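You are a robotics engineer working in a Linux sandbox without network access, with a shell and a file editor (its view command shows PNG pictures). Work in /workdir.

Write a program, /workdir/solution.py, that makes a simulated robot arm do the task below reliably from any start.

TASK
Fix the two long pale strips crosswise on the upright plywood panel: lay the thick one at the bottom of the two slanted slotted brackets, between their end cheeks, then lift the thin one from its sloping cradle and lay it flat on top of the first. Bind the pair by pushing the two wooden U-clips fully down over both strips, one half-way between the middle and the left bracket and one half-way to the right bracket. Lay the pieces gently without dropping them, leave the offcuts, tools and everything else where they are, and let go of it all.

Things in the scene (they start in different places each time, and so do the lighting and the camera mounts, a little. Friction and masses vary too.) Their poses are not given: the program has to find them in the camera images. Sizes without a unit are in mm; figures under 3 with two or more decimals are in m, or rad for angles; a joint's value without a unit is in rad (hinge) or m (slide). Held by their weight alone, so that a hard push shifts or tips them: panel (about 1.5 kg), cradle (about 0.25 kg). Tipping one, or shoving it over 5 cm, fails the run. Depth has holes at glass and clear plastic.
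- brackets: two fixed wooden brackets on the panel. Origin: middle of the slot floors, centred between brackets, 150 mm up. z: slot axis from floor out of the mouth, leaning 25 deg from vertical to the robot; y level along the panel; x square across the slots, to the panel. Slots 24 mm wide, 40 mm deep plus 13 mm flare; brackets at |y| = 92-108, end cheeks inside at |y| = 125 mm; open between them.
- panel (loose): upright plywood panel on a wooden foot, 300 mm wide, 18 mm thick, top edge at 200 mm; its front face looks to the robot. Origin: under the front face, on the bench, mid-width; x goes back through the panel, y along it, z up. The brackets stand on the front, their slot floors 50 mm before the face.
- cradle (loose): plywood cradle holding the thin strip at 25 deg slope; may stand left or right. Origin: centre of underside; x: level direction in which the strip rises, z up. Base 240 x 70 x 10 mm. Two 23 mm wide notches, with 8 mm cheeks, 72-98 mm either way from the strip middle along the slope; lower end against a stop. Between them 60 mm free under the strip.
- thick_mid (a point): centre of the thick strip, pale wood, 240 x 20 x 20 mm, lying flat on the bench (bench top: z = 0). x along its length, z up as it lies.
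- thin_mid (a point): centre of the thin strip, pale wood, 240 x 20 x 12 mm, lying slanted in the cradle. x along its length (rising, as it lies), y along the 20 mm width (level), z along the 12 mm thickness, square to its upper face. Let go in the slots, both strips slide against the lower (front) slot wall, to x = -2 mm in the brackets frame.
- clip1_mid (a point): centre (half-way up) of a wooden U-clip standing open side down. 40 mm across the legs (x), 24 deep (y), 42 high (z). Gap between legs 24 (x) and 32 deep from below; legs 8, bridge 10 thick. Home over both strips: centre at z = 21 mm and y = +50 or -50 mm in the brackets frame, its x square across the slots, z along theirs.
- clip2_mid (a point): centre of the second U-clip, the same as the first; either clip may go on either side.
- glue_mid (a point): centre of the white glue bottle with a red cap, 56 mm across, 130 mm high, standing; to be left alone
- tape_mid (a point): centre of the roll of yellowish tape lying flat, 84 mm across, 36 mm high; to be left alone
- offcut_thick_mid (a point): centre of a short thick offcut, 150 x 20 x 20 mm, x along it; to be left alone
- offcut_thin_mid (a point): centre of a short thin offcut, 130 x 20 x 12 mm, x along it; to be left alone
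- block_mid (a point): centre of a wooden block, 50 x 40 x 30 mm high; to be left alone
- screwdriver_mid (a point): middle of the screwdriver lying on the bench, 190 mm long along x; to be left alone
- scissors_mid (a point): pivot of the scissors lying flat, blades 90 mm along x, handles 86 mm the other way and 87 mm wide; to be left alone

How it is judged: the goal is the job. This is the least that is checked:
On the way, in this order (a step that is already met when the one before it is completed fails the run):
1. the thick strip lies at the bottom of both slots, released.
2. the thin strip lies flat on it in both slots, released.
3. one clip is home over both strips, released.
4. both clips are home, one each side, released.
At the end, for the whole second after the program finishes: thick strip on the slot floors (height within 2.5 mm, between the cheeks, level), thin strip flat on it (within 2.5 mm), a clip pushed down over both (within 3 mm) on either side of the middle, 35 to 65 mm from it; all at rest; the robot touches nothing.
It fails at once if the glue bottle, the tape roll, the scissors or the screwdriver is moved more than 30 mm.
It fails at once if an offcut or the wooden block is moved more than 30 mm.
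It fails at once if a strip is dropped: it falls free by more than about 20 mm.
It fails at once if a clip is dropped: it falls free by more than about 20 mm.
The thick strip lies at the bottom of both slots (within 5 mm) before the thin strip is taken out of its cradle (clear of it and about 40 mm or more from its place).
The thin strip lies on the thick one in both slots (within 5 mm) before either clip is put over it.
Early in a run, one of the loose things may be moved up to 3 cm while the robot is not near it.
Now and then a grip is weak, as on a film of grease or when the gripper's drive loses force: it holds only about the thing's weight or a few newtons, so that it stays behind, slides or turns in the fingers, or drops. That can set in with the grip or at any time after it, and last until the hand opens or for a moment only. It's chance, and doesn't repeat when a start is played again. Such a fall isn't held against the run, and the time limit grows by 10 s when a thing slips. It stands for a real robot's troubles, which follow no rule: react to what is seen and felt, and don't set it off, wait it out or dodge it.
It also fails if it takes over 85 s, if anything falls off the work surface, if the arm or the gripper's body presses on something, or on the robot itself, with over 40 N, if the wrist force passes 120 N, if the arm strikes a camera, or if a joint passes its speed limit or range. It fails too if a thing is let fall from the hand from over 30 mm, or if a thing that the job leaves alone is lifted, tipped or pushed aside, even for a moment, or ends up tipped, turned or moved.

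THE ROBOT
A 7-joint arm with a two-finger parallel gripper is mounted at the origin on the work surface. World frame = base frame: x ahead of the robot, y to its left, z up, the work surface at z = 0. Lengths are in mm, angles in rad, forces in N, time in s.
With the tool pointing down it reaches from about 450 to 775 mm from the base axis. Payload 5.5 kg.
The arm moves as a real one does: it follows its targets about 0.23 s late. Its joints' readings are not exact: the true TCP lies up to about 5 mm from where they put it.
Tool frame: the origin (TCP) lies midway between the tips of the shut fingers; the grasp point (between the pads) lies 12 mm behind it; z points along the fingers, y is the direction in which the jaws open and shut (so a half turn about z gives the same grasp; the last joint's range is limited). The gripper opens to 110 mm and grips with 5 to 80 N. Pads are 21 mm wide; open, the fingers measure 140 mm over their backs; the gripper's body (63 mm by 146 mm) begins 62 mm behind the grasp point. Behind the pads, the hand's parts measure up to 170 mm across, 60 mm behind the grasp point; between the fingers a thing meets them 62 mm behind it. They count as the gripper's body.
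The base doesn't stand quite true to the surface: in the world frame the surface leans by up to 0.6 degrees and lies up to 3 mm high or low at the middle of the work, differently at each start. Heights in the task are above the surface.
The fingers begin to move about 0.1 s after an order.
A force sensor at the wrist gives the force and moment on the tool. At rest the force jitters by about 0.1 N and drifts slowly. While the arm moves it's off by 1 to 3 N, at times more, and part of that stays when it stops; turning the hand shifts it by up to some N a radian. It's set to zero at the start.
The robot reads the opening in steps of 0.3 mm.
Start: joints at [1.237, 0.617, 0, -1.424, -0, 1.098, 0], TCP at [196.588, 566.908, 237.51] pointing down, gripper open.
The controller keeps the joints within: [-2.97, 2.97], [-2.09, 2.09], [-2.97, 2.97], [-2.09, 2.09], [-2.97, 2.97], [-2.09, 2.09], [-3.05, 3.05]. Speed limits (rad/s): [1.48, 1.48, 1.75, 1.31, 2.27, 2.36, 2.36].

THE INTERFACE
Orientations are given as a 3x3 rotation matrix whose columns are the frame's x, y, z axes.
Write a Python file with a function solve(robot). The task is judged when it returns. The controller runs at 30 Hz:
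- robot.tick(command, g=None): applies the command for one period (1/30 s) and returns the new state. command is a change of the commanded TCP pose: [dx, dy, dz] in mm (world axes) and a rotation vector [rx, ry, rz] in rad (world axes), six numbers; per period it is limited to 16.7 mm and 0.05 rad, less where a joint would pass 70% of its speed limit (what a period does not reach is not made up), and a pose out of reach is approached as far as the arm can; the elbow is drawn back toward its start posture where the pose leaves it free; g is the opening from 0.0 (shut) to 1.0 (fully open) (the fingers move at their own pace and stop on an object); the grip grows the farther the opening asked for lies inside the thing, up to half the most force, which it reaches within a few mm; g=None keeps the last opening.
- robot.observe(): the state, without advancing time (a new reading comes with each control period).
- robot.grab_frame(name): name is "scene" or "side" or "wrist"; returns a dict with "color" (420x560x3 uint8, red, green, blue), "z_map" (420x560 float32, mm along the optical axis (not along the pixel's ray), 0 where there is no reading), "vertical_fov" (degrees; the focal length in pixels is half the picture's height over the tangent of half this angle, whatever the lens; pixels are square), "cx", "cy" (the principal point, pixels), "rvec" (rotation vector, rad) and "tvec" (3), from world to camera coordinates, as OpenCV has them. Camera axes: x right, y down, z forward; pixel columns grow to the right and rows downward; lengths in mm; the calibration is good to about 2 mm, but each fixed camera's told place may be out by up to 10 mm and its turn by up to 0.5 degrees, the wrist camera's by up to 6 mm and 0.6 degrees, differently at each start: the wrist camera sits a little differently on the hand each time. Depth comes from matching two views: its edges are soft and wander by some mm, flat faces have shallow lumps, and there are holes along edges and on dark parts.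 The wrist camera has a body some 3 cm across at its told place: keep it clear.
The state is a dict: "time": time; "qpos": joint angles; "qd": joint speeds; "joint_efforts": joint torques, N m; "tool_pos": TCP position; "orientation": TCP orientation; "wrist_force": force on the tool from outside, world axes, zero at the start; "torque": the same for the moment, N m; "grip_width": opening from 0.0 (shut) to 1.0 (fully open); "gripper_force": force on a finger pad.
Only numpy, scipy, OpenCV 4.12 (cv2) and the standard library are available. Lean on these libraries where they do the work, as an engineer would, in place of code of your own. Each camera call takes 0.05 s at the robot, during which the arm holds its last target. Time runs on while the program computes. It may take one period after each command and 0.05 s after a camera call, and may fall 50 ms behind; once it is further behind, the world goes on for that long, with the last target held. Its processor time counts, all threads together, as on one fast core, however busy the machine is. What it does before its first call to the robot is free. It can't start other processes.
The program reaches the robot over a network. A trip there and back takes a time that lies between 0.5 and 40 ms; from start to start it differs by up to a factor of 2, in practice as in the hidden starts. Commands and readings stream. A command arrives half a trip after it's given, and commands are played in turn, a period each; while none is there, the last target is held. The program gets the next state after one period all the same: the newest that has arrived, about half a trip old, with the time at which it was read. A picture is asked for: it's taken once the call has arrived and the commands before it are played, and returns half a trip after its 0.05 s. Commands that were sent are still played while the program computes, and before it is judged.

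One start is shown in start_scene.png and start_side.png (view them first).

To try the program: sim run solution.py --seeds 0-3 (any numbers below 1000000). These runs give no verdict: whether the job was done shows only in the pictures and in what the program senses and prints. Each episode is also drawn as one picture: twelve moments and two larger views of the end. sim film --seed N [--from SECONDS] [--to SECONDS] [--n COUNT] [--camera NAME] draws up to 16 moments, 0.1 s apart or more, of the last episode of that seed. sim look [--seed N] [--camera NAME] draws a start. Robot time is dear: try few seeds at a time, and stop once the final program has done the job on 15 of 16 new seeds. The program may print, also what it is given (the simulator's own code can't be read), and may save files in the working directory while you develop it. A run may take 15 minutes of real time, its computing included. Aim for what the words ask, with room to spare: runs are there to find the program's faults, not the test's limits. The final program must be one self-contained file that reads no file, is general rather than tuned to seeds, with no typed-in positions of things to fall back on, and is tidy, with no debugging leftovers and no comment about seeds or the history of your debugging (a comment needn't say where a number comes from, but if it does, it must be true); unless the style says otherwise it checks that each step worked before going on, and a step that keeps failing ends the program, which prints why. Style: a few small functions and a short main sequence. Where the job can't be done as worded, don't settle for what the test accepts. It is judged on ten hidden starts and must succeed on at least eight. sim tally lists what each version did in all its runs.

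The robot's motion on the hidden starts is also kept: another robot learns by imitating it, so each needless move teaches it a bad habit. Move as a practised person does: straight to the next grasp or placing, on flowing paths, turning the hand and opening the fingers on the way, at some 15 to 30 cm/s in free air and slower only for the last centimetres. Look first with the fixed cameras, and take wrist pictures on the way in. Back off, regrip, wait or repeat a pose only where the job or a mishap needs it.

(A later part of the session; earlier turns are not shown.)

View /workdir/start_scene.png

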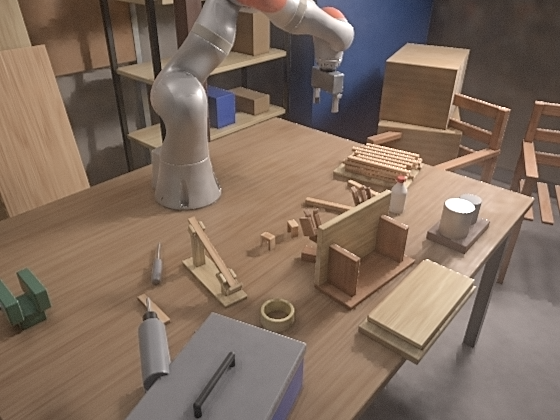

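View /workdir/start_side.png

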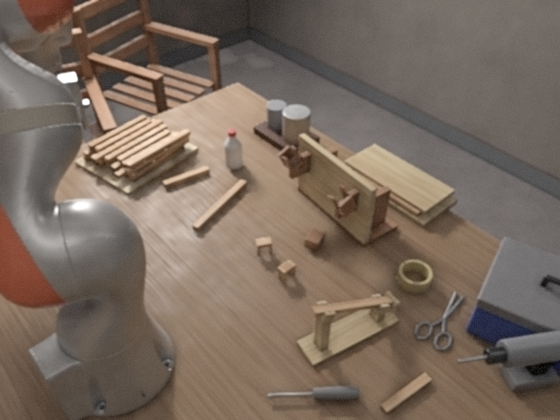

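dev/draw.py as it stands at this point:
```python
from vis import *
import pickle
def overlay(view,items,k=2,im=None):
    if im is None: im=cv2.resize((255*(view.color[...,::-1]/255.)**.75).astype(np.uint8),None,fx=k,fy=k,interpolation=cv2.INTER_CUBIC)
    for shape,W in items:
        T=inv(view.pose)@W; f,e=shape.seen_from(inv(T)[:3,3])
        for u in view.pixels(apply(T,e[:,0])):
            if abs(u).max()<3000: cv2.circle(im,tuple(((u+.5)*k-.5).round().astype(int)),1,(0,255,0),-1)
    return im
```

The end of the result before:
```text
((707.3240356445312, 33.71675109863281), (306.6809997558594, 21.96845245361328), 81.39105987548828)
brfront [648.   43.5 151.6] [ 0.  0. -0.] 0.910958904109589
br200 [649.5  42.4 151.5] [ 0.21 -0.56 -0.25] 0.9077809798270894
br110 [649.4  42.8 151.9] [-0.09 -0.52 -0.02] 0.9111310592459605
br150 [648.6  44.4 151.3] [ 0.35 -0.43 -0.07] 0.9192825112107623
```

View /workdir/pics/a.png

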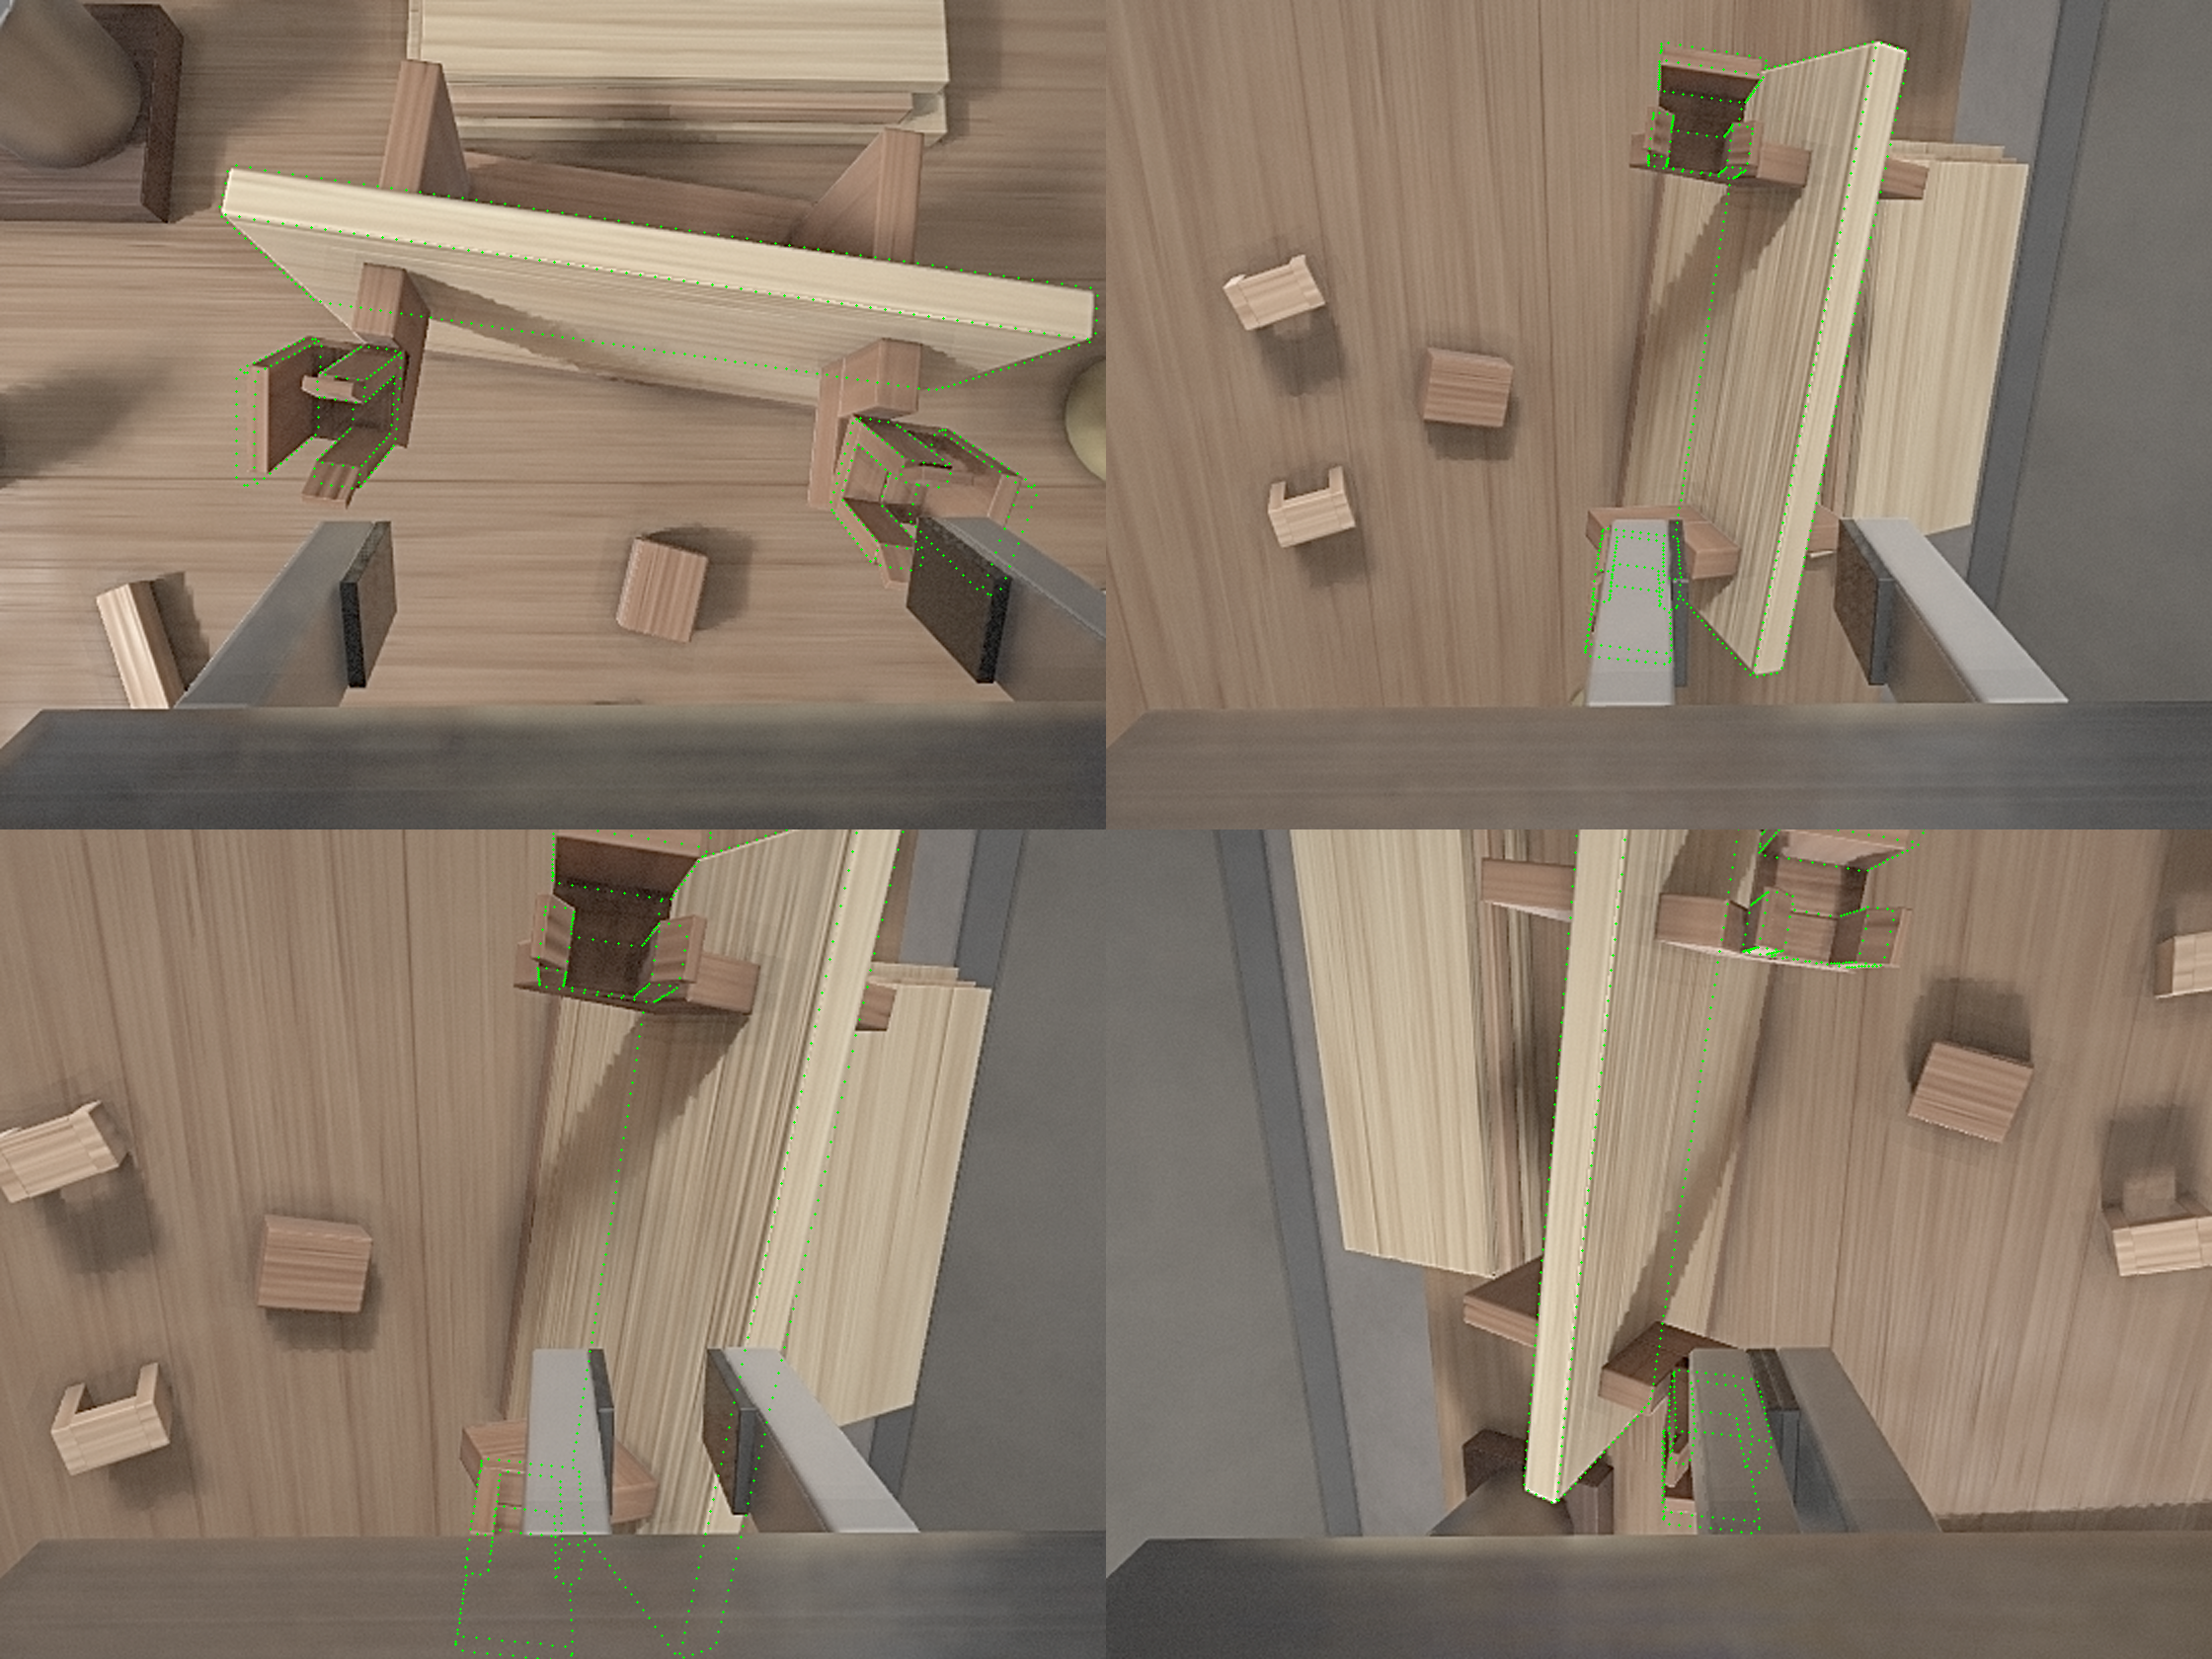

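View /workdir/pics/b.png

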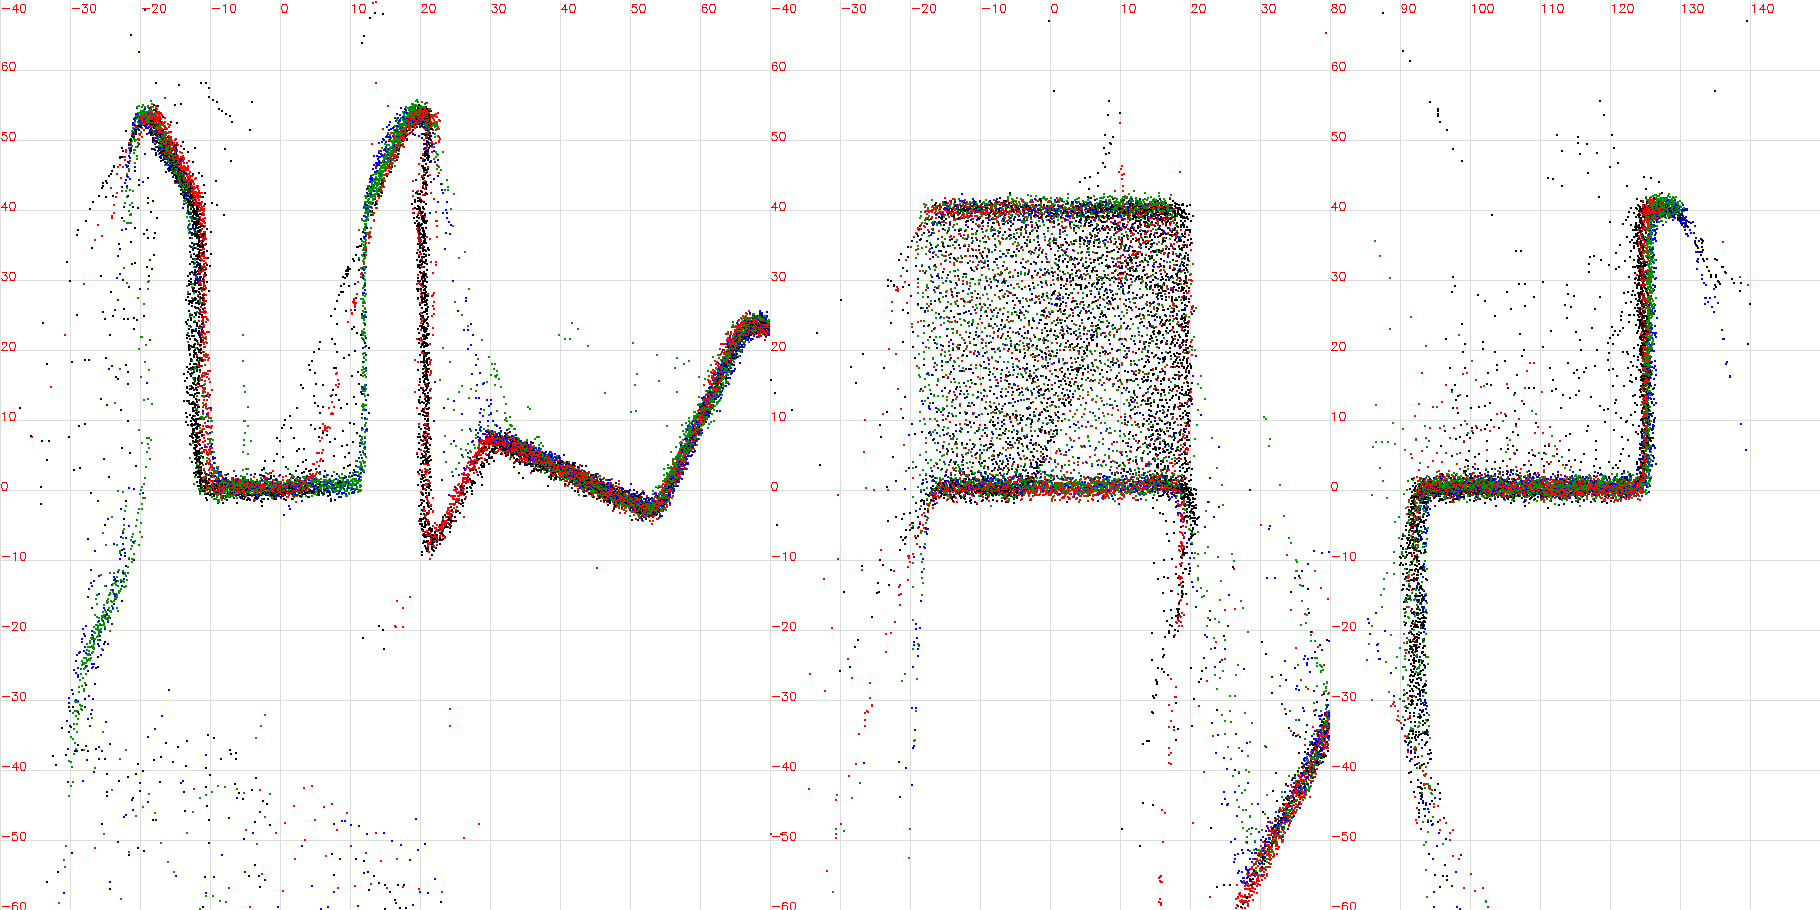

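```bash
cd /workdir/dev; cat > co.py <<'E'
from draw import *
import time
def bench_frame(view):
    p = view.cloud(6)
    p = p[(abs(p[:, 2]) < 30) & (p[:, 0] > 150) & (norm(p[:, :2], axis=1) < 850)]
    A = np.c_[p[:, :2], np.ones(len(p))]
    plane = np.array([0, 0, np.median(p[:, 2])])
    for band in (10, 6, 4, 3):
        on = abs(p[:, 2] - A @ plane) < band
        plane = np.linalg.lstsq(A[on], p[on, 2], rcond=None)[0]
    return pose((0, 0, plane[2]), (plane[1], -plane[0], 0))
def blobs(p,lo,hi,cell=5):
    p=p[(p[:,2]>lo)&(p[:,2]<hi)]
    ij=((p[:,:2]+900)/cell).astype(int)
    g=np.zeros((1800//cell,)*2,np.uint8); g[ij[:,0],ij[:,1]]=1
    n,lab=cv2.connectedComponents(cv2.dilate(g,np.ones((2,2),np.uint8))); l=lab[ij[:,0],ij[:,1]]
    return [p[l==i] for i in np.nonzero(np.bincount(l)>=20)[0]]
if __name__=='__main__':
  ims=[]
  for k in range(24):
    s,fr=pickle.load(open(f'../data/start{k}.pkl','rb'));v=View(fr['side'])
    B=bench_frame(v)
    z=v.depth; g=cv2.morphologyEx(z,cv2.MORPH_GRADIENT,np.ones((3,3),np.uint8)); v.depth=np.where(g<40,z,0)
    p=apply(inv(B),v.cloud()); p=p[(p[:,0]>250)&(norm(p[:,:2],axis=1)<850)]
    p=p[np.argsort(p[:,2])];im=np.zeros((130,260),np.float32);ij=((np.array([860,650])-p[:,:2])/5).astype(int);m=(ij[:,1]>=0)&(ij[:,1]<260);im[ij[m,0],ij[m,1]]=p[m,2]+.01
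    c=cv2.applyColorMap((np.sqrt(im.clip(0,210)/210)*255).astype(np.uint8),cv2.COLORMAP_TURBO);c[im<8]=60;c[im==0]=0
    ims.append(cv2.resize(c,None,fx=2,fy=2,interpolation=0))
    if k<5:
      for lo,hi in((8,250),(22,250),(48,170),(170,220)):
        print(k,lo,hi)
        for b in blobs(p,lo,hi):
            c=b.mean(0);u=np.linalg.svd(b[:,:2]-c[:2],full_matrices=False)[2];q=(b[:,:2]-c[:2])@u.T;e=np.ptp(np.percentile(q,[2,98],axis=0),axis=0)
            if k<2:print('   ',len(b),c.round(),e.round(),np.percentile(b[:,2],90).round(),np.degrees(np.arctan(np.polyfit(q[:,0],b[:,2],1)[0])).round())
  cv2.imwrite('../pics/a.png',np.vstack([np.hstack(ims[i:i+4]) for i in range(0,24,4)]))
E
python3 co.py
```

View /workdir/pics/a.png

```text
0 8 250
    547 [ 274. -361.   18.] [88. 30.] 25.0 1.0
    3861 [387. 598.  43.] [314. 223.] 65.0 -1.0
    2961 [ 489. -288.   39.] [367.  79.] 108.0 -7.0
    1052 [512. 325.  30.] [359.  68.] 77.0 7.0
    20 [409.  48.   9.] [37. 20.] 9.0 0.0
    276 [461. 452.  15.] [137.  37.] 20.0 1.0
    342 [ 457. -434.   11.] [120.  21.] 13.0 1.0
    245 [471. -51.  24.] [66. 46.] 37.0 10.0
    259 [467.  76.  24.] [71. 40.] 36.0 4.0
    1349 [ 574. -576.  106.] [92. 46.] 139.0 27.0
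    336 [563.   9.  21.] [63. 53.] 30.0 2.0
    4516 [679.  -7. 109.] [279. 162.] 182.0 7.0
    2192 [ 659. -485.   92.] [111.  65.] 129.0 23.0
    79 [839. -83.  17.] [57. 28.] 29.0 19.0
0 22 250
    168 [ 276. -368.   24.] [66. 15.] 27.0 -1.0
    2839 [393. 610.  54.] [277. 207.] 68.0 2.0
    1086 [ 430. -289.   82.] [214.  36.] 142.0 13.0
    105 [398. 248.  24.] [107.  19.] 27.0 1.0
    144 [468. -55.  32.] [49. 31.] 38.0 5.0
    142 [467.  73.  31.] [52. 28.] 38.0 2.0
    1246 [ 573. -575.  113.] [93. 45.] 139.0 17.0
    156 [561.   7.  27.] [43. 42.] 31.0 2.0
    3945 [674.   1. 123.] [273. 153.] 184.0 -3.0
    311 [626. 416.  63.] [42. 31.] 95.0 13.0
    325 [ 662. -284.   27.] [87. 80.] 31.0 -1.0
    2033 [ 660. -485.   98.] [113.  62.] 129.0 23.0
0 48 170
    2060 [402. 620.  60.] [259. 207.] 71.0 2.0
    841 [ 422. -290.   96.] [199.  30.] 144.0 -15.0
    1055 [ 569. -572.  128.] [94. 45.] 139.0 -14.0
    2629 [674.   3. 120.] [265. 155.] 163.0 -3.0
    207 [627. 417.  77.] [34. 31.] 99.0 -8.0
    1782 [ 662. -486.  107.] [115.  61.] 130.0 20.0
0 170 220
    72 [610. -86. 178.] [56. 28.] 184.0 -0.0
    43 [640. 157. 175.] [31. 24.] 179.0 -5.0
    733 [676.  -1. 184.] [272.  19.] 194.0 1.0
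1 8 250
    4030 [395. 609.  43.] [320. 222.] 65.0 3.0
    661 [ 297. -340.   19.] [95. 52.] 26.0 2.0
    547 [441. 279.  13.] [227.  62.] 19.0 1.0
    3243 [ 516. -312.   38.] [366.  80.] 103.0 7.0
    293 [456. 445.  13.] [179.  34.] 17.0 -1.0
    25 [ 436. -154.    9.] [49. 23.] 10.0 1.0
    252 [ 478. -445.   11.] [119.  18.] 15.0 -2.0
    254 [448. -77.  22.] [78. 61.] 37.0 13.0
    268 [455.  57.  25.] [75. 50.] 43.0 15.0
    1101 [ 579. -578.  113.] [80. 44.] 142.0 37.0
    383 [579.  -5.  21.] [93. 63.] 31.0 5.0
    4866 [687.  28. 113.] [280. 163.] 185.0 4.0
    391 [648. 407.  49.] [56. 33.] 88.0 23.0
    1854 [ 665. -486.   90.] [99. 56.] 128.0 -23.0
1 22 250
    3036 [403. 617.  52.] [292. 205.] 68.0 -2.0
    263 [ 294. -344.   25.] [83. 19.] 27.0 -0.0
    1494 [ 510. -311.   68.] [346.  76.] 135.0 14.0
    124 [448. -84.  32.] [41. 26.] 38.0 2.0
    140 [453.  51.  35.] [40. 31.] 47.0 0.0
    1016 [ 577. -578.  121.] [80. 42.] 142.0 24.0
    189 [575.  -8.  28.] [50. 39.] 33.0 2.0
    4340 [682.  33. 125.] [275.  80.] 187.0 0.0
    298 [646. 408.  60.] [43. 28.] 90.0 7.0
    1708 [ 666. -486.   96.] [100.  55.] 129.0 -25.0
    26 [802. -66.  44.] [43.  9.] 71.0 -43.0
1 48 170
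    2194 [413. 625.  59.] [258. 203.] 70.0 3.0
    914 [ 459. -318.   92.] [208.  32.] 141.0 -16.0
    909 [ 574. -576.  132.] [79. 43.] 143.0 -6.0
    1980 [676.  81. 118.] [173.  65.] 163.0 7.0
    780 [689. -84. 123.] [94. 58.] 166.0 32.0
    194 [646. 409.  74.] [38. 27.] 95.0 -17.0
    1473 [ 667. -485.  106.] [102.  54.] 129.0 -22.0
1 170 220
    34 [611. 155. 173.] [44. 14.] 175.0 4.0
    992 [690.  21. 184.] [278.  67.] 195.0 -1.0
    29 [639. 136. 178.] [27. 13.] 184.0 -1.0
2 8 250
2 22 250
2 48 170
2 170 220
3 8 250
3 22 250
3 48 170
3 170 220
4 8 250
4 22 250
4 48 170
4 170 220
```

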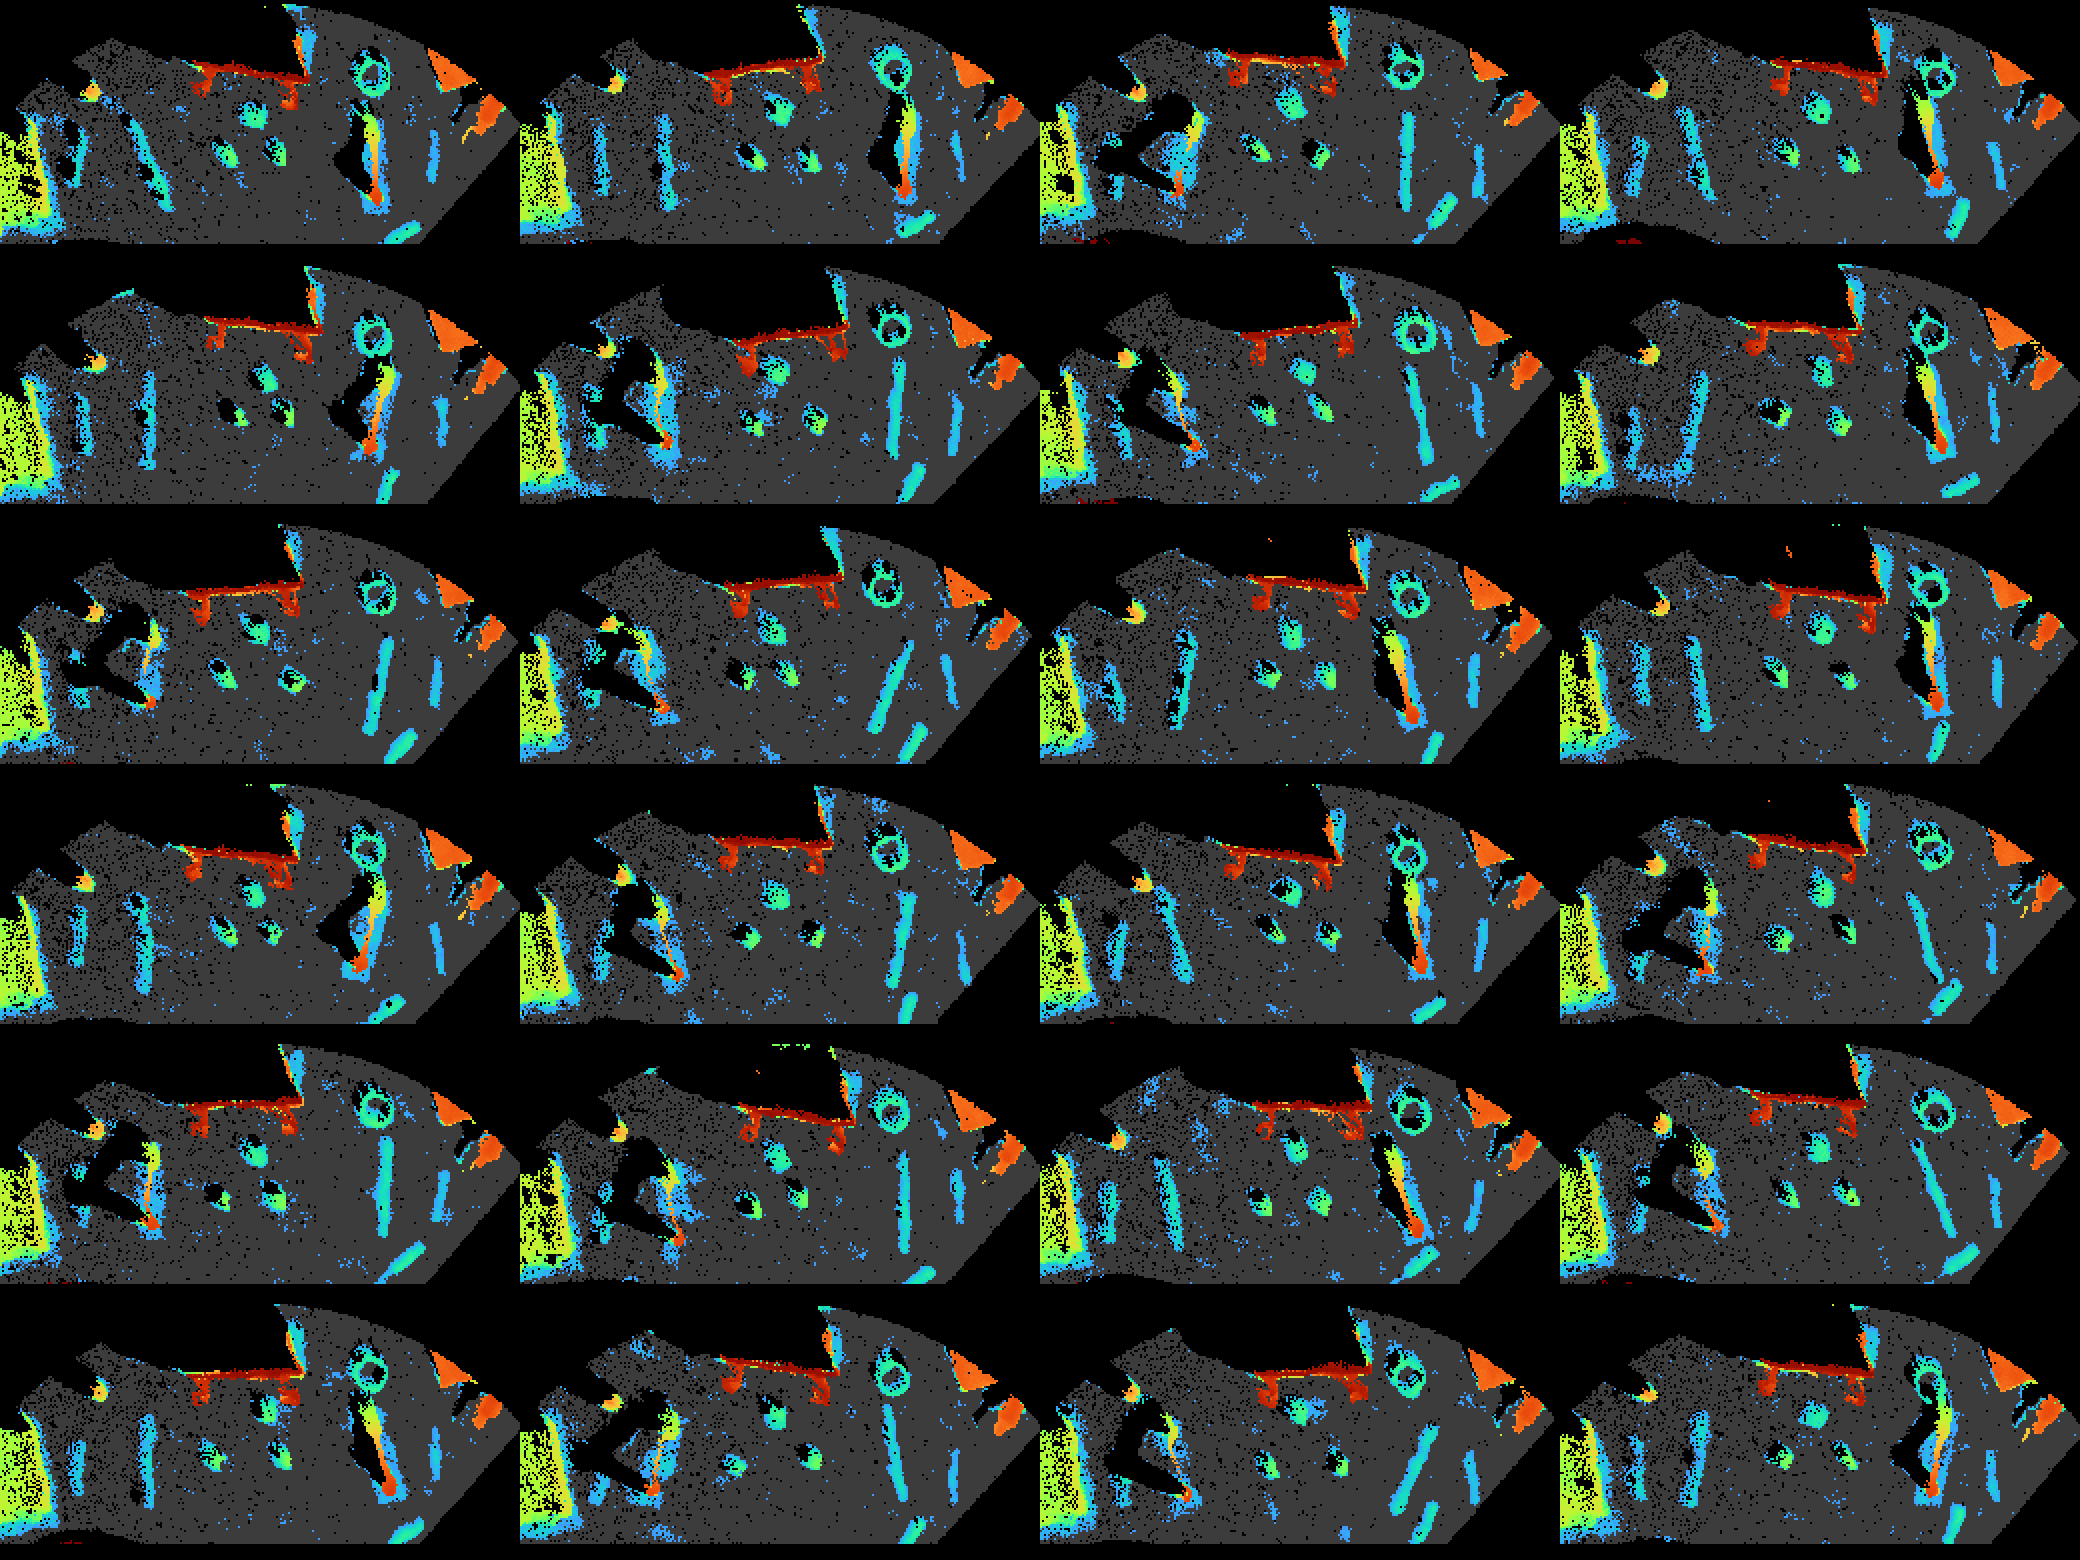

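```bash
cd /workdir/dev; cat >> vis.py <<'E'

def bar(x,y,z): return Shape([box((-x/2,x/2),(-y/2,y/2),(-z/2,z/2))],4)
THICK=bar(240,20,20);THIN=bar(240,20,12)
CLIP=Shape([box((-12,12),(-12,12),(11,21))]+mirrored(lambda s:[box((s*12,s*20),(-12,12),(-21,21))]),3)
PANEL=Shape([box((0,18),(-150,150),(100,200),PANEL_IN_SLOTS)]+mirrored(lambda s:[
    box((-20,20),(s*92,s*131),(-10,0)),box((-20,20),(s*125,s*131),(0,40)),
    box((-26,0),(s*92,s*108),(130,170),PANEL_IN_SLOTS)]+mirrored(lambda t:[
    box((t*12,t*20),(s*92,s*108),(0,40)),
    box((0,t*3),(s*92,s*108),(0,15),pose((t*12,0,40),(0,t*SLANT,0)))])),6)

class Relief:
    """Heights over the bench on a grid, from one picture; NaN where nothing is seen."""
    def __init__(self, view, cell, blur):
        self.cell, self.blur = cell, blur
        p = view.cloud()
        p = p[(abs(p[:, 0] - 500) < 400) & (abs(p[:, 1]) < 700) & (p[:, 2] < 230)]
        low = p[::20][abs(p[::20, 2]) < 30]
        A = np.c_[low[:, :2], np.ones(len(low))]
        plane = np.array([0, 0, np.median(low[:, 2])])
        for band in (10, 6, 4, 3):
            on = abs(low[:, 2] - A @ plane) < band
            plane = np.linalg.lstsq(A[on], low[on, 2], rcond=None)[0]
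        self.bench = pose((0, 0, plane[2]), (plane[1], -plane[0], 0))
        p = apply(inv(self.bench), p)
        grid = np.full((2400 // cell,) * 2, -99, np.float32)
        np.maximum.at(grid.ravel(), self.index(p), p[:, 2].astype(np.float32))
        self.heights = np.where(grid > -99, grid, cv2.dilate(grid, np.ones((3, 3), np.uint8))).ravel()

    def index(self, p):
        ij = np.rint(p[..., :2] / self.cell).astype(int) + 1200 // self.cell
        return ij[..., 0] * (2400 // self.cell) + ij[..., 1]

    def at_height(self, height):
        cells = np.flatnonzero(abs(self.heights - height) < 1.5*self.blur)
        xy = (np.c_[np.divmod(cells, 2400 // self.cell)] - 1200 // self.cell) * self.cell
        xy= xy[(norm(xy, axis=1) < 800) & (norm(xy, axis=1)>300)]
        return xy[::1+len(xy)//1500]

    def match(self, shape, rest, places, yaws):
        """The best pose of a shape that rests as in `rest`, moved to one of the places and turned, and its score."""
        eye = apply(inv(rest), np.array([0, 0, 1e4]))
        top = apply(rest, shape.seen_from(eye)[0][:, 0])
        ways = np.array([(1, 0, 0), (-1, 0, 0), (0, 1, 0), (0, -1, 0)])
        ring = (top[:, None] + ways * (12+2*self.blur) - (0, 0, 5)).reshape(-1, 3)
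        ring = ring[~np.any([shape.hides(apply(inv(rest), ring + way * self.blur), eye) for way in ways], 0)]
        rng = np.random.default_rng(0)
        top, ring = rng.permutation(top)[:60], rng.permutation(ring)[:40]
        probes=np.vstack([top,ring]); z=probes[:,2].astype(np.float32)
        base=self.index(places)[:,None]-self.index(np.zeros(2))
        scores = []
        for yaw in yaws:
            h = self.heights[base+self.index(apply(pose(r=(0,0,yaw)),probes))]
            over=h-z
            agree = np.where(h[:,:len(top)] > -99, 1 / (1 + (over[:,:len(top)] / self.blur) ** 2), 0.3)
            scores.append(agree.mean(1) - (over[:,len(top):] > 0).mean(1))
        i, j = np.unravel_index(np.argmax(scores), np.shape(scores))
        return self.bench @ pose((*places[j], 0), (0, 0, yaws[i])) @ rest, scores[i][j]
E
cat > co.py <<'E'
from draw import *
import time
ims=[]
frames,log=pickle.load(open('../data/ex0.pkl','rb'))
F={t:f for t,s,f,_ in frames}; C=calib(frames[0][1],frames[0][2])
v=View(F['thick'],C);R=Relief(v,3,4);W,sc=R.match(THIN,pose((0,0,95),(0,-SLANT,0)),R.at_height(101),np.radians(np.arange(0,360,4)));print(sc);W,sc=fit(THIN,W,v);print(sc,(inv(R.bench)@W).round(3))
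cv2.imwrite('../pics/b.png',overlay(v,[(THIN,W)]))
for k in range(24):
    s,fr=pickle.load(open(f'../data/start{k}.pkl','rb'));v=View(fr['side']);t=time.process_time()
    R=Relief(v,5,7);it=[];ss=[]
    for sh,rest,h,y in((THICK,pose((0,0,10)),20,range(0,180,5)),(THIN,pose((0,0,95),(0,-SLANT,0)),100,range(0,360,6)),(PANEL,pose((-9,0,0))@inv(PANEL_IN_SLOTS),195,range(-45,45,3))):
        W,sc=R.match(sh,rest,R.at_height(h),np.radians(y));it.append((sh,W));ss.append(sc)
    pl=R.at_height(42)
    for i in range(3):
        W,sc=R.match(CLIP,pose((0,0,21)),pl,np.radians(range(0,180,30)));pl=pl[norm(pl-W[:2,3],axis=1)>45];ss.append(sc)
        if i<2:it.append((CLIP,W))
    print(k,np.round(ss,2),[w[:2,3].round().tolist() for _,w in it],round(time.process_time()-t,2))
    ims.append(overlay(v,it,1)[80:400,100:480])
cv2.imwrite('../pics/a.png',np.vstack([np.hstack(ims[i:i+6]) for i in range(0,24,6)]))
E
OMP_NUM_THREADS=1 OPENBLAS_NUM_THREADS=1 python3 co.py
```

View /workdir/pics/a.png

```text
0.4749538540840149
0.8614864864864865 [[-9.07000e-01  4.00000e-03  4.21000e-01  4.63889e+02]
 [ 7.00000e-03 -1.00000e+00  2.40000e-02 -2.88202e+02]
 [ 4.20000e-01  2.50000e-02  9.07000e-01  9.56170e+01]
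 [ 0.00000e+00  0.00000e+00  0.00000e+00  1.00000e+00]]
0 [0.76 0.7  0.36 0.63 0.6  0.52] [[455.0, 280.0], [461.0, -286.0], [627.0, 35.0], [465.0, -55.0], [470.0, 75.0]] 0.08
1 [0.71 0.77 0.35 0.71 0.59 0.44] [[440.0, 285.0], [476.0, -315.0], [638.0, 41.0], [460.0, 60.0], [450.0, -85.0]] 0.07
2 [0.79 0.5  0.34 0.75 0.74 0.62] [[455.0, -265.0], [474.0, 284.0], [655.0, 42.0], [480.0, 100.0], [475.0, 430.0]] 0.07
3 [0.78 0.75 0.43 0.78 0.62 0.46] [[465.0, 305.0], [504.0, -275.0], [634.0, -13.0], [470.0, 70.0], [450.0, -85.0]] 0.07
4 [0.62 0.75 0.37 0.81 0.79 0.5 ] [[440.0, 280.0], [486.0, -300.0], [648.0, -1.0], [470.0, -70.0], [470.0, 55.0]] 0.07
5 [0.83 0.5  0.37 0.74 0.72 0.58] [[480.0, -290.0], [795.0, 84.0], [621.0, -18.0], [445.0, 60.0], [450.0, -95.0]] 0.07
6 [0.81 0.49 0.37 0.71 0.69 0.65] [[460.0, -300.0], [480.0, 305.0], [627.0, -4.0], [460.0, 420.0], [470.0, 75.0]] 0.07
7 [0.75 0.77 0.33 0.82 0.73 0.73] [[445.0, 315.0], [484.0, -286.0], [635.0, 57.0], [470.0, 95.0], [190.0, 575.0]] 0.07
8 [0.82 0.39 0.39 0.79 0.7  0.61] [[440.0, -300.0], [640.0, 415.0], [632.0, 44.0], [445.0, -95.0], [480.0, 405.0]] 0.07
9 [0.77 0.54 0.41 0.76 0.73 0.64] [[455.0, -285.0], [481.0, 330.0], [653.0, -7.0], [465.0, -30.0], [460.0, 80.0]] 0.07
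10 [0.82 0.83 0.39 0.74 0.71 0.44] [[440.0, 290.0], [471.0, -256.0], [648.0, -15.0], [465.0, 65.0], [460.0, -75.0]] 0.07
11 [0.8  0.82 0.42 0.67 0.6  0.48] [[435.0, 300.0], [505.0, -280.0], [621.0, -9.0], [470.0, 95.0], [460.0, -75.0]] 0.07
12 [0.74 0.78 0.39 0.75 0.6  0.54] [[470.0, 290.0], [484.0, -275.0], [620.0, 57.0], [475.0, 75.0], [475.0, -30.0]] 0.07
13 [0.8  0.54 0.4  0.75 0.61 0.57] [[470.0, -305.0], [456.0, 280.0], [653.0, 22.0], [460.0, -90.0], [445.0, 400.0]] 0.07
14 [0.82 0.87 0.48 0.7  0.69 0.54] [[480.0, 315.0], [489.0, -289.0], [620.0, 62.0], [480.0, 60.0], [470.0, -80.0]] 0.08
15 [0.82 0.61 0.5  0.84 0.65 0.52] [[450.0, -270.0], [475.0, 289.0], [647.0, 38.0], [455.0, 90.0], [480.0, 420.0]] 0.07
16 [0.83 0.61 0.41 0.86 0.74 0.6 ] [[505.0, -315.0], [490.0, 280.0], [645.0, 43.0], [460.0, -50.0], [465.0, 95.0]] 0.07
17 [0.8  0.57 0.36 0.82 0.65 0.5 ] [[440.0, -310.0], [785.0, -135.0], [621.0, -26.0], [435.0, 60.0], [460.0, -55.0]] 0.07
18 [0.81 0.8  0.42 0.77 0.71 0.43] [[450.0, 325.0], [479.0, -261.0], [640.0, -26.0], [440.0, 85.0], [445.0, -60.0]] 0.08
19 [0.83 0.52 0.37 0.75 0.63 0.63] [[490.0, -285.0], [479.0, 284.0], [655.0, 42.0], [465.0, -80.0], [460.0, 70.0]] 0.07
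20 [0.71 0.84 0.37 0.72 0.68 0.6 ] [[450.0, 280.0], [489.0, -294.0], [615.0, 38.0], [465.0, -65.0], [460.0, 110.0]] 0.07
21 [0.82 0.53 0.37 0.7  0.55 0.54] [[470.0, -290.0], [426.0, 385.0], [638.0, 6.0], [460.0, -90.0], [220.0, 410.0]] 0.08
22 [0.85 0.61 0.34 0.77 0.63 0.54] [[435.0, -285.0], [461.0, 315.0], [628.0, -27.0], [445.0, -105.0], [440.0, 70.0]] 0.08
23 [0.66 0.8  0.38 0.79 0.68 0.65] [[450.0, 310.0], [480.0, -295.0], [636.0, 17.0], [460.0, 90.0], [490.0, -230.0]] 0.08
```

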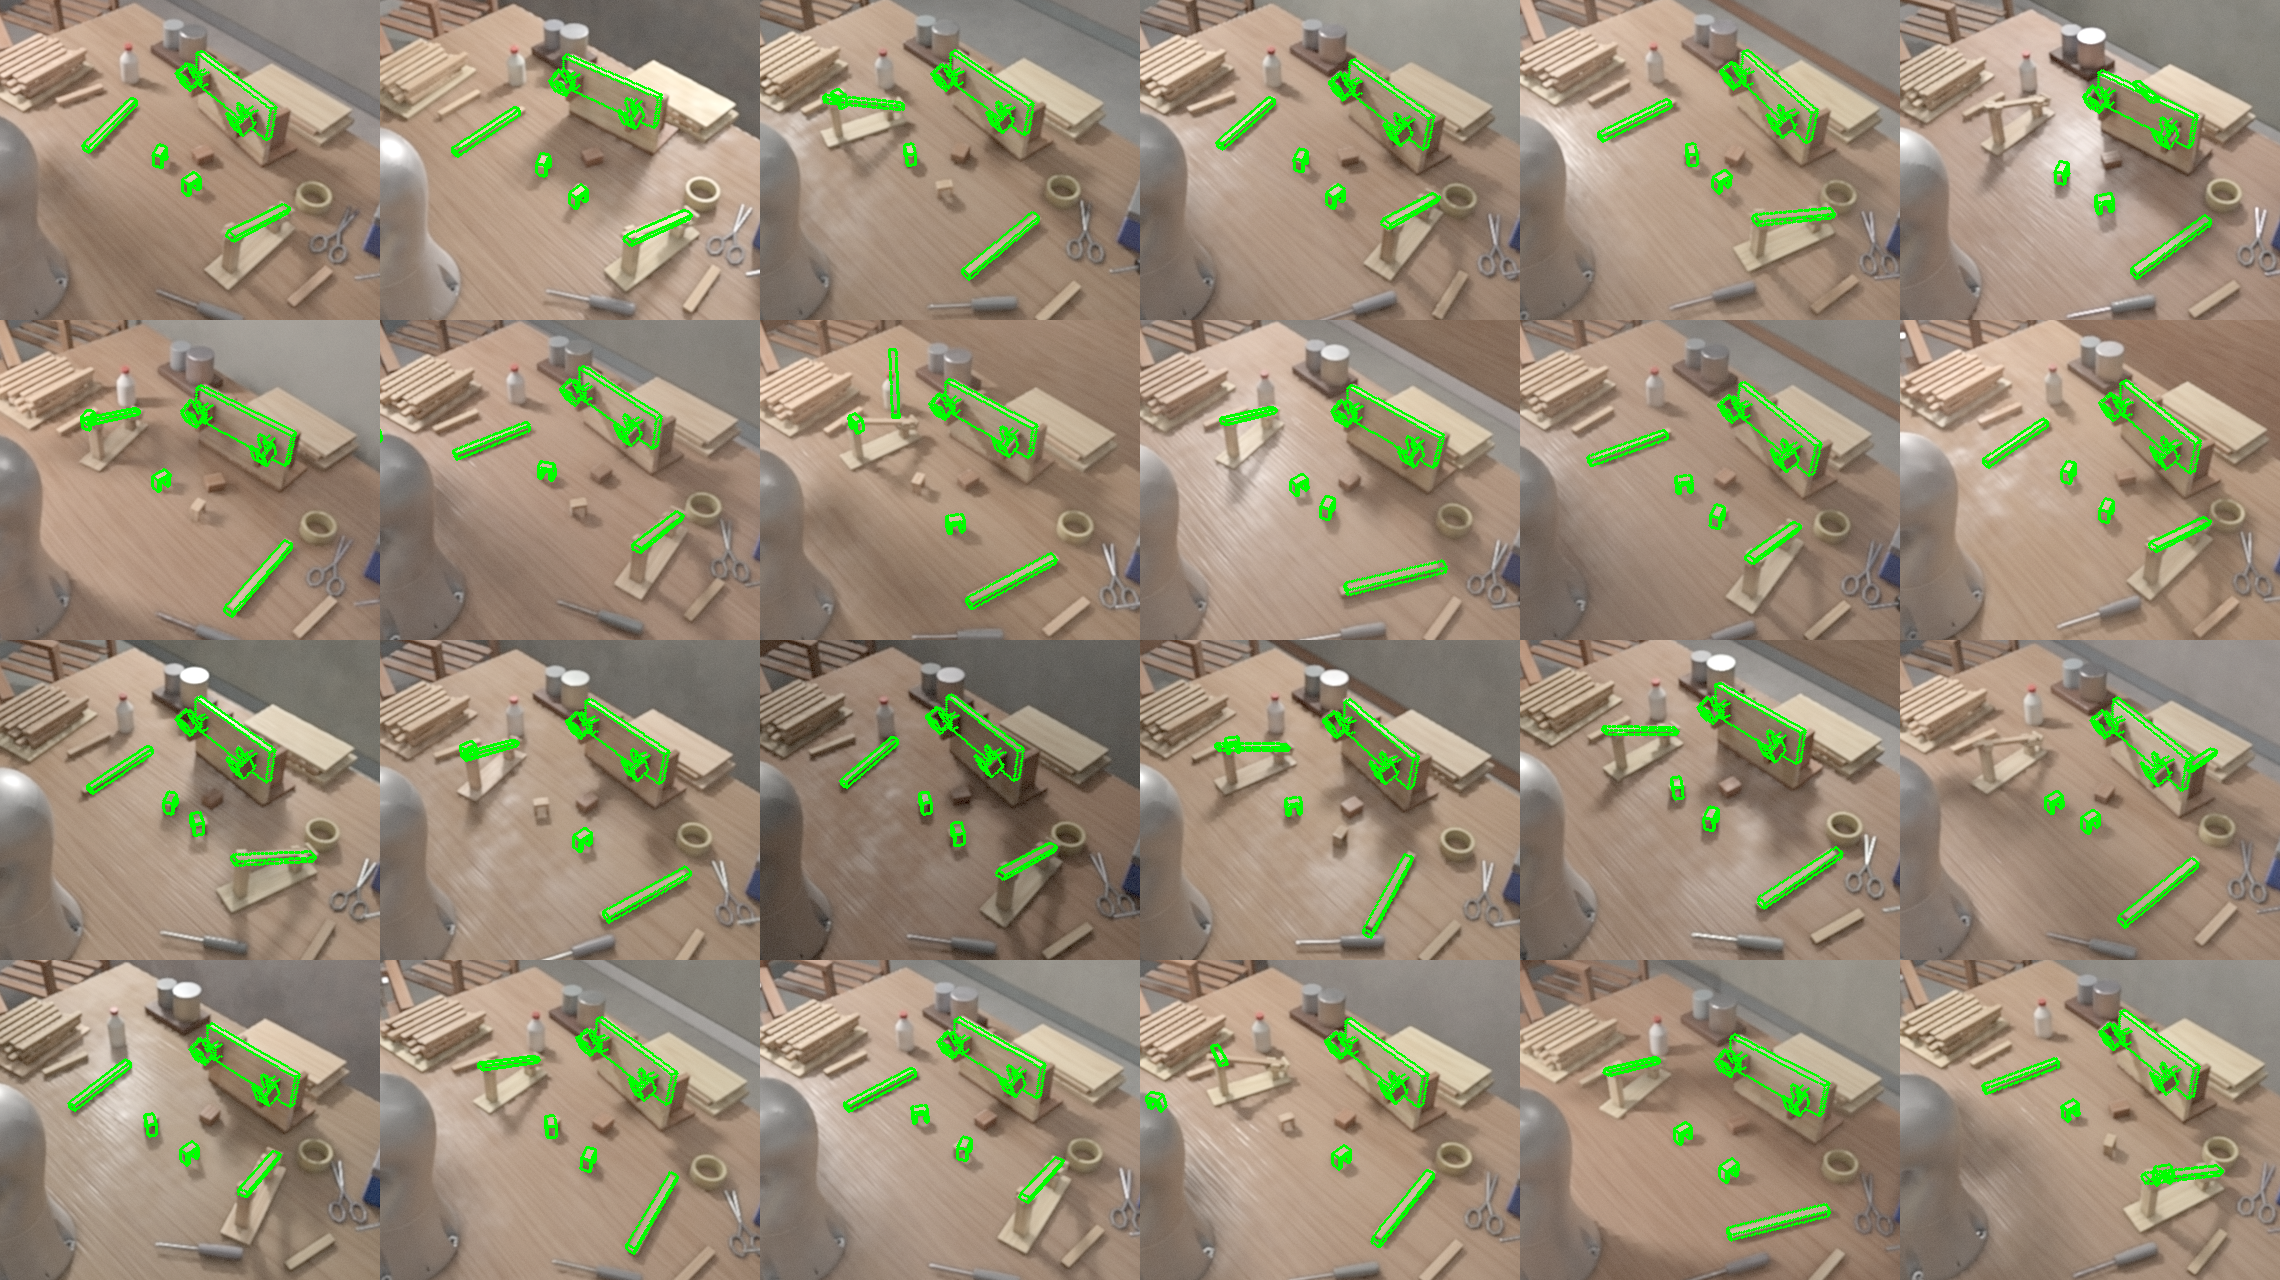

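```bash
cd /workdir/dev; python3 - <<'E'
s=open('vis.py').read()
s=s.replace("ring = (top[:, None] + ways * (12+2*self.blur) - (0, 0, 5)).reshape(-1, 3)","ring = (top[:, None] + ways * (12+2*self.blur)).reshape(-1, 3) * (1,1,0.6)")
s=s.replace("shape.hides(apply(inv(rest), ring + way * self.blur), eye)","shape.hides(apply(inv(rest), ring*(1,1,0) + way * self.blur), eye)")
s=s.replace("0.3)\n            scores.append(agree.mean(1) - (over[:,len(top):] > 0).mean(1))","OPT['un'])\n            scores.append(agree.mean(1) - np.where(h[:,len(top):] > -99, over[:,len(top):] > 0,OPT['ur']).mean(1))")
s=s.replace("        p = view.cloud()\n","        z=view.depth;view.depth=np.where(cv2.morphologyEx(z,cv2.MORPH_GRADIENT,np.ones((3,3),np.uint8))<OPT['g'],z,0);p = view.cloud();view.depth=z\n")
s+="\nOPT=dict(un=.3,ur=.3,g=1e4)\n"
open('vis.py','w').write(s)
E
cat > co2.py <<'E'
from draw import *
D=[pickle.load(open(f'../data/start{k}.pkl','rb'))[1]['side'] for k in range(24)]
for g,un,ur,bl in itertools.product((40,70,1e4),(.1,.3),(.2,.5),(7,11)):
  OPT.update(g=g,un=un,ur=ur);M=[]
  for f in D:
    R=Relief(View(f),5,bl);m=[]
    for sh,rest,h,y,good in((THICK,pose((0,0,10)),20,range(0,180,5),lambda p:(abs(p[:,0]-465)<70)&(abs(abs(p[:,1])-295)<60)),(THIN,pose((0,0,95),(0,-SLANT,0)),100,range(0,360,6),lambda p:(abs(p[:,0]-480)<60)&(abs(abs(p[:,1])-295)<55))):
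        pl=R.at_height(h);gd=good(pl)
        m.append(R.match(sh,rest,pl[gd],np.radians(y))[1]-R.match(sh,rest,pl[~gd],np.radians(y))[1] if gd.any() else -1)
    pl=R.at_height(42);c=lambda pl:R.match(CLIP,pose((0,0,21)),pl,np.radians(range(0,180,30)))[1] if len(pl) else -1
    a=(abs(pl[:,0]-465)<65)&(abs(pl[:,1]-80)<75);b=(abs(pl[:,0]-465)<65)&(abs(pl[:,1]+75)<75)
    m.append(min(c(pl[a]),c(pl[b]))-c(pl[~a&~b]));M.append(m)
  print(g,un,ur,bl,np.min(M,0).round(2),np.percentile(M,15,axis=0).round(2))
E
OMP_NUM_THREADS=1 OPENBLAS_NUM_THREADS=1 python3 co2.py
```

```text
40 0.1 0.2 7 [0.07 0.07 0.05] [0.09 0.19 0.15]
40 0.1 0.2 11 [ 0.04  0.08 -0.02] [0.09 0.2  0.13]
40 0.1 0.5 7 [0.07 0.08 0.05] [0.09 0.21 0.15]
40 0.1 0.5 11 [ 0.04  0.03 -0.03] [0.09 0.19 0.13]
40 0.3 0.2 7 [ 0.07 -0.04  0.  ] [0.09 0.08 0.15]
40 0.3 0.2 11 [ 0.04  0.02 -0.02] [0.09 0.1  0.13]
40 0.3 0.5 7 [0.07 0.04 0.04] [0.09 0.12 0.15]
40 0.3 0.5 11 [ 0.04  0.03 -0.03] [0.09 0.12 0.13]
70 0.1 0.2 7 [ 0.07  0.09 -0.06] [0.09 0.19 0.14]
70 0.1 0.2 11 [ 0.09  0.08 -0.07] [0.1  0.2  0.13]
70 0.1 0.5 7 [ 0.07  0.1  -0.02] [0.09 0.18 0.18]
70 0.1 0.5 11 [ 0.09  0.03 -0.03] [0.11 0.19 0.15]
70 0.3 0.2 7 [ 0.07 -0.01 -0.08] [0.09 0.08 0.12]
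70 0.3 0.2 11 [ 0.09  0.02 -0.07] [0.1  0.11 0.12]
70 0.3 0.5 7 [ 0.07  0.04 -0.04] [0.09 0.13 0.18]
70 0.3 0.5 11 [ 0.09  0.02 -0.03] [0.11 0.13 0.15]
10000.0 0.1 0.2 7 [ 0.07 -0.1  -0.1 ] [0.09 0.1  0.06]
10000.0 0.1 0.2 11 [ 0.06 -0.08 -0.06] [0.1  0.14 0.06]
10000.0 0.1 0.5 7 [ 0.07 -0.09 -0.07] [0.09 0.12 0.13]
10000.0 0.1 0.5 11 [ 0.06 -0.04 -0.06] [0.1  0.12 0.11]
10000.0 0.3 0.2 7 [ 0.07 -0.14 -0.1 ] [0.09 0.05 0.05]
10000.0 0.3 0.2 11 [ 0.06 -0.1  -0.06] [0.1  0.09 0.06]
10000.0 0.3 0.5 7 [ 0.07 -0.13 -0.07] [0.09 0.09 0.13]
10000.0 0.3 0.5 11 [ 0.06 -0.06 -0.06] [0.1  0.08 0.11]
```

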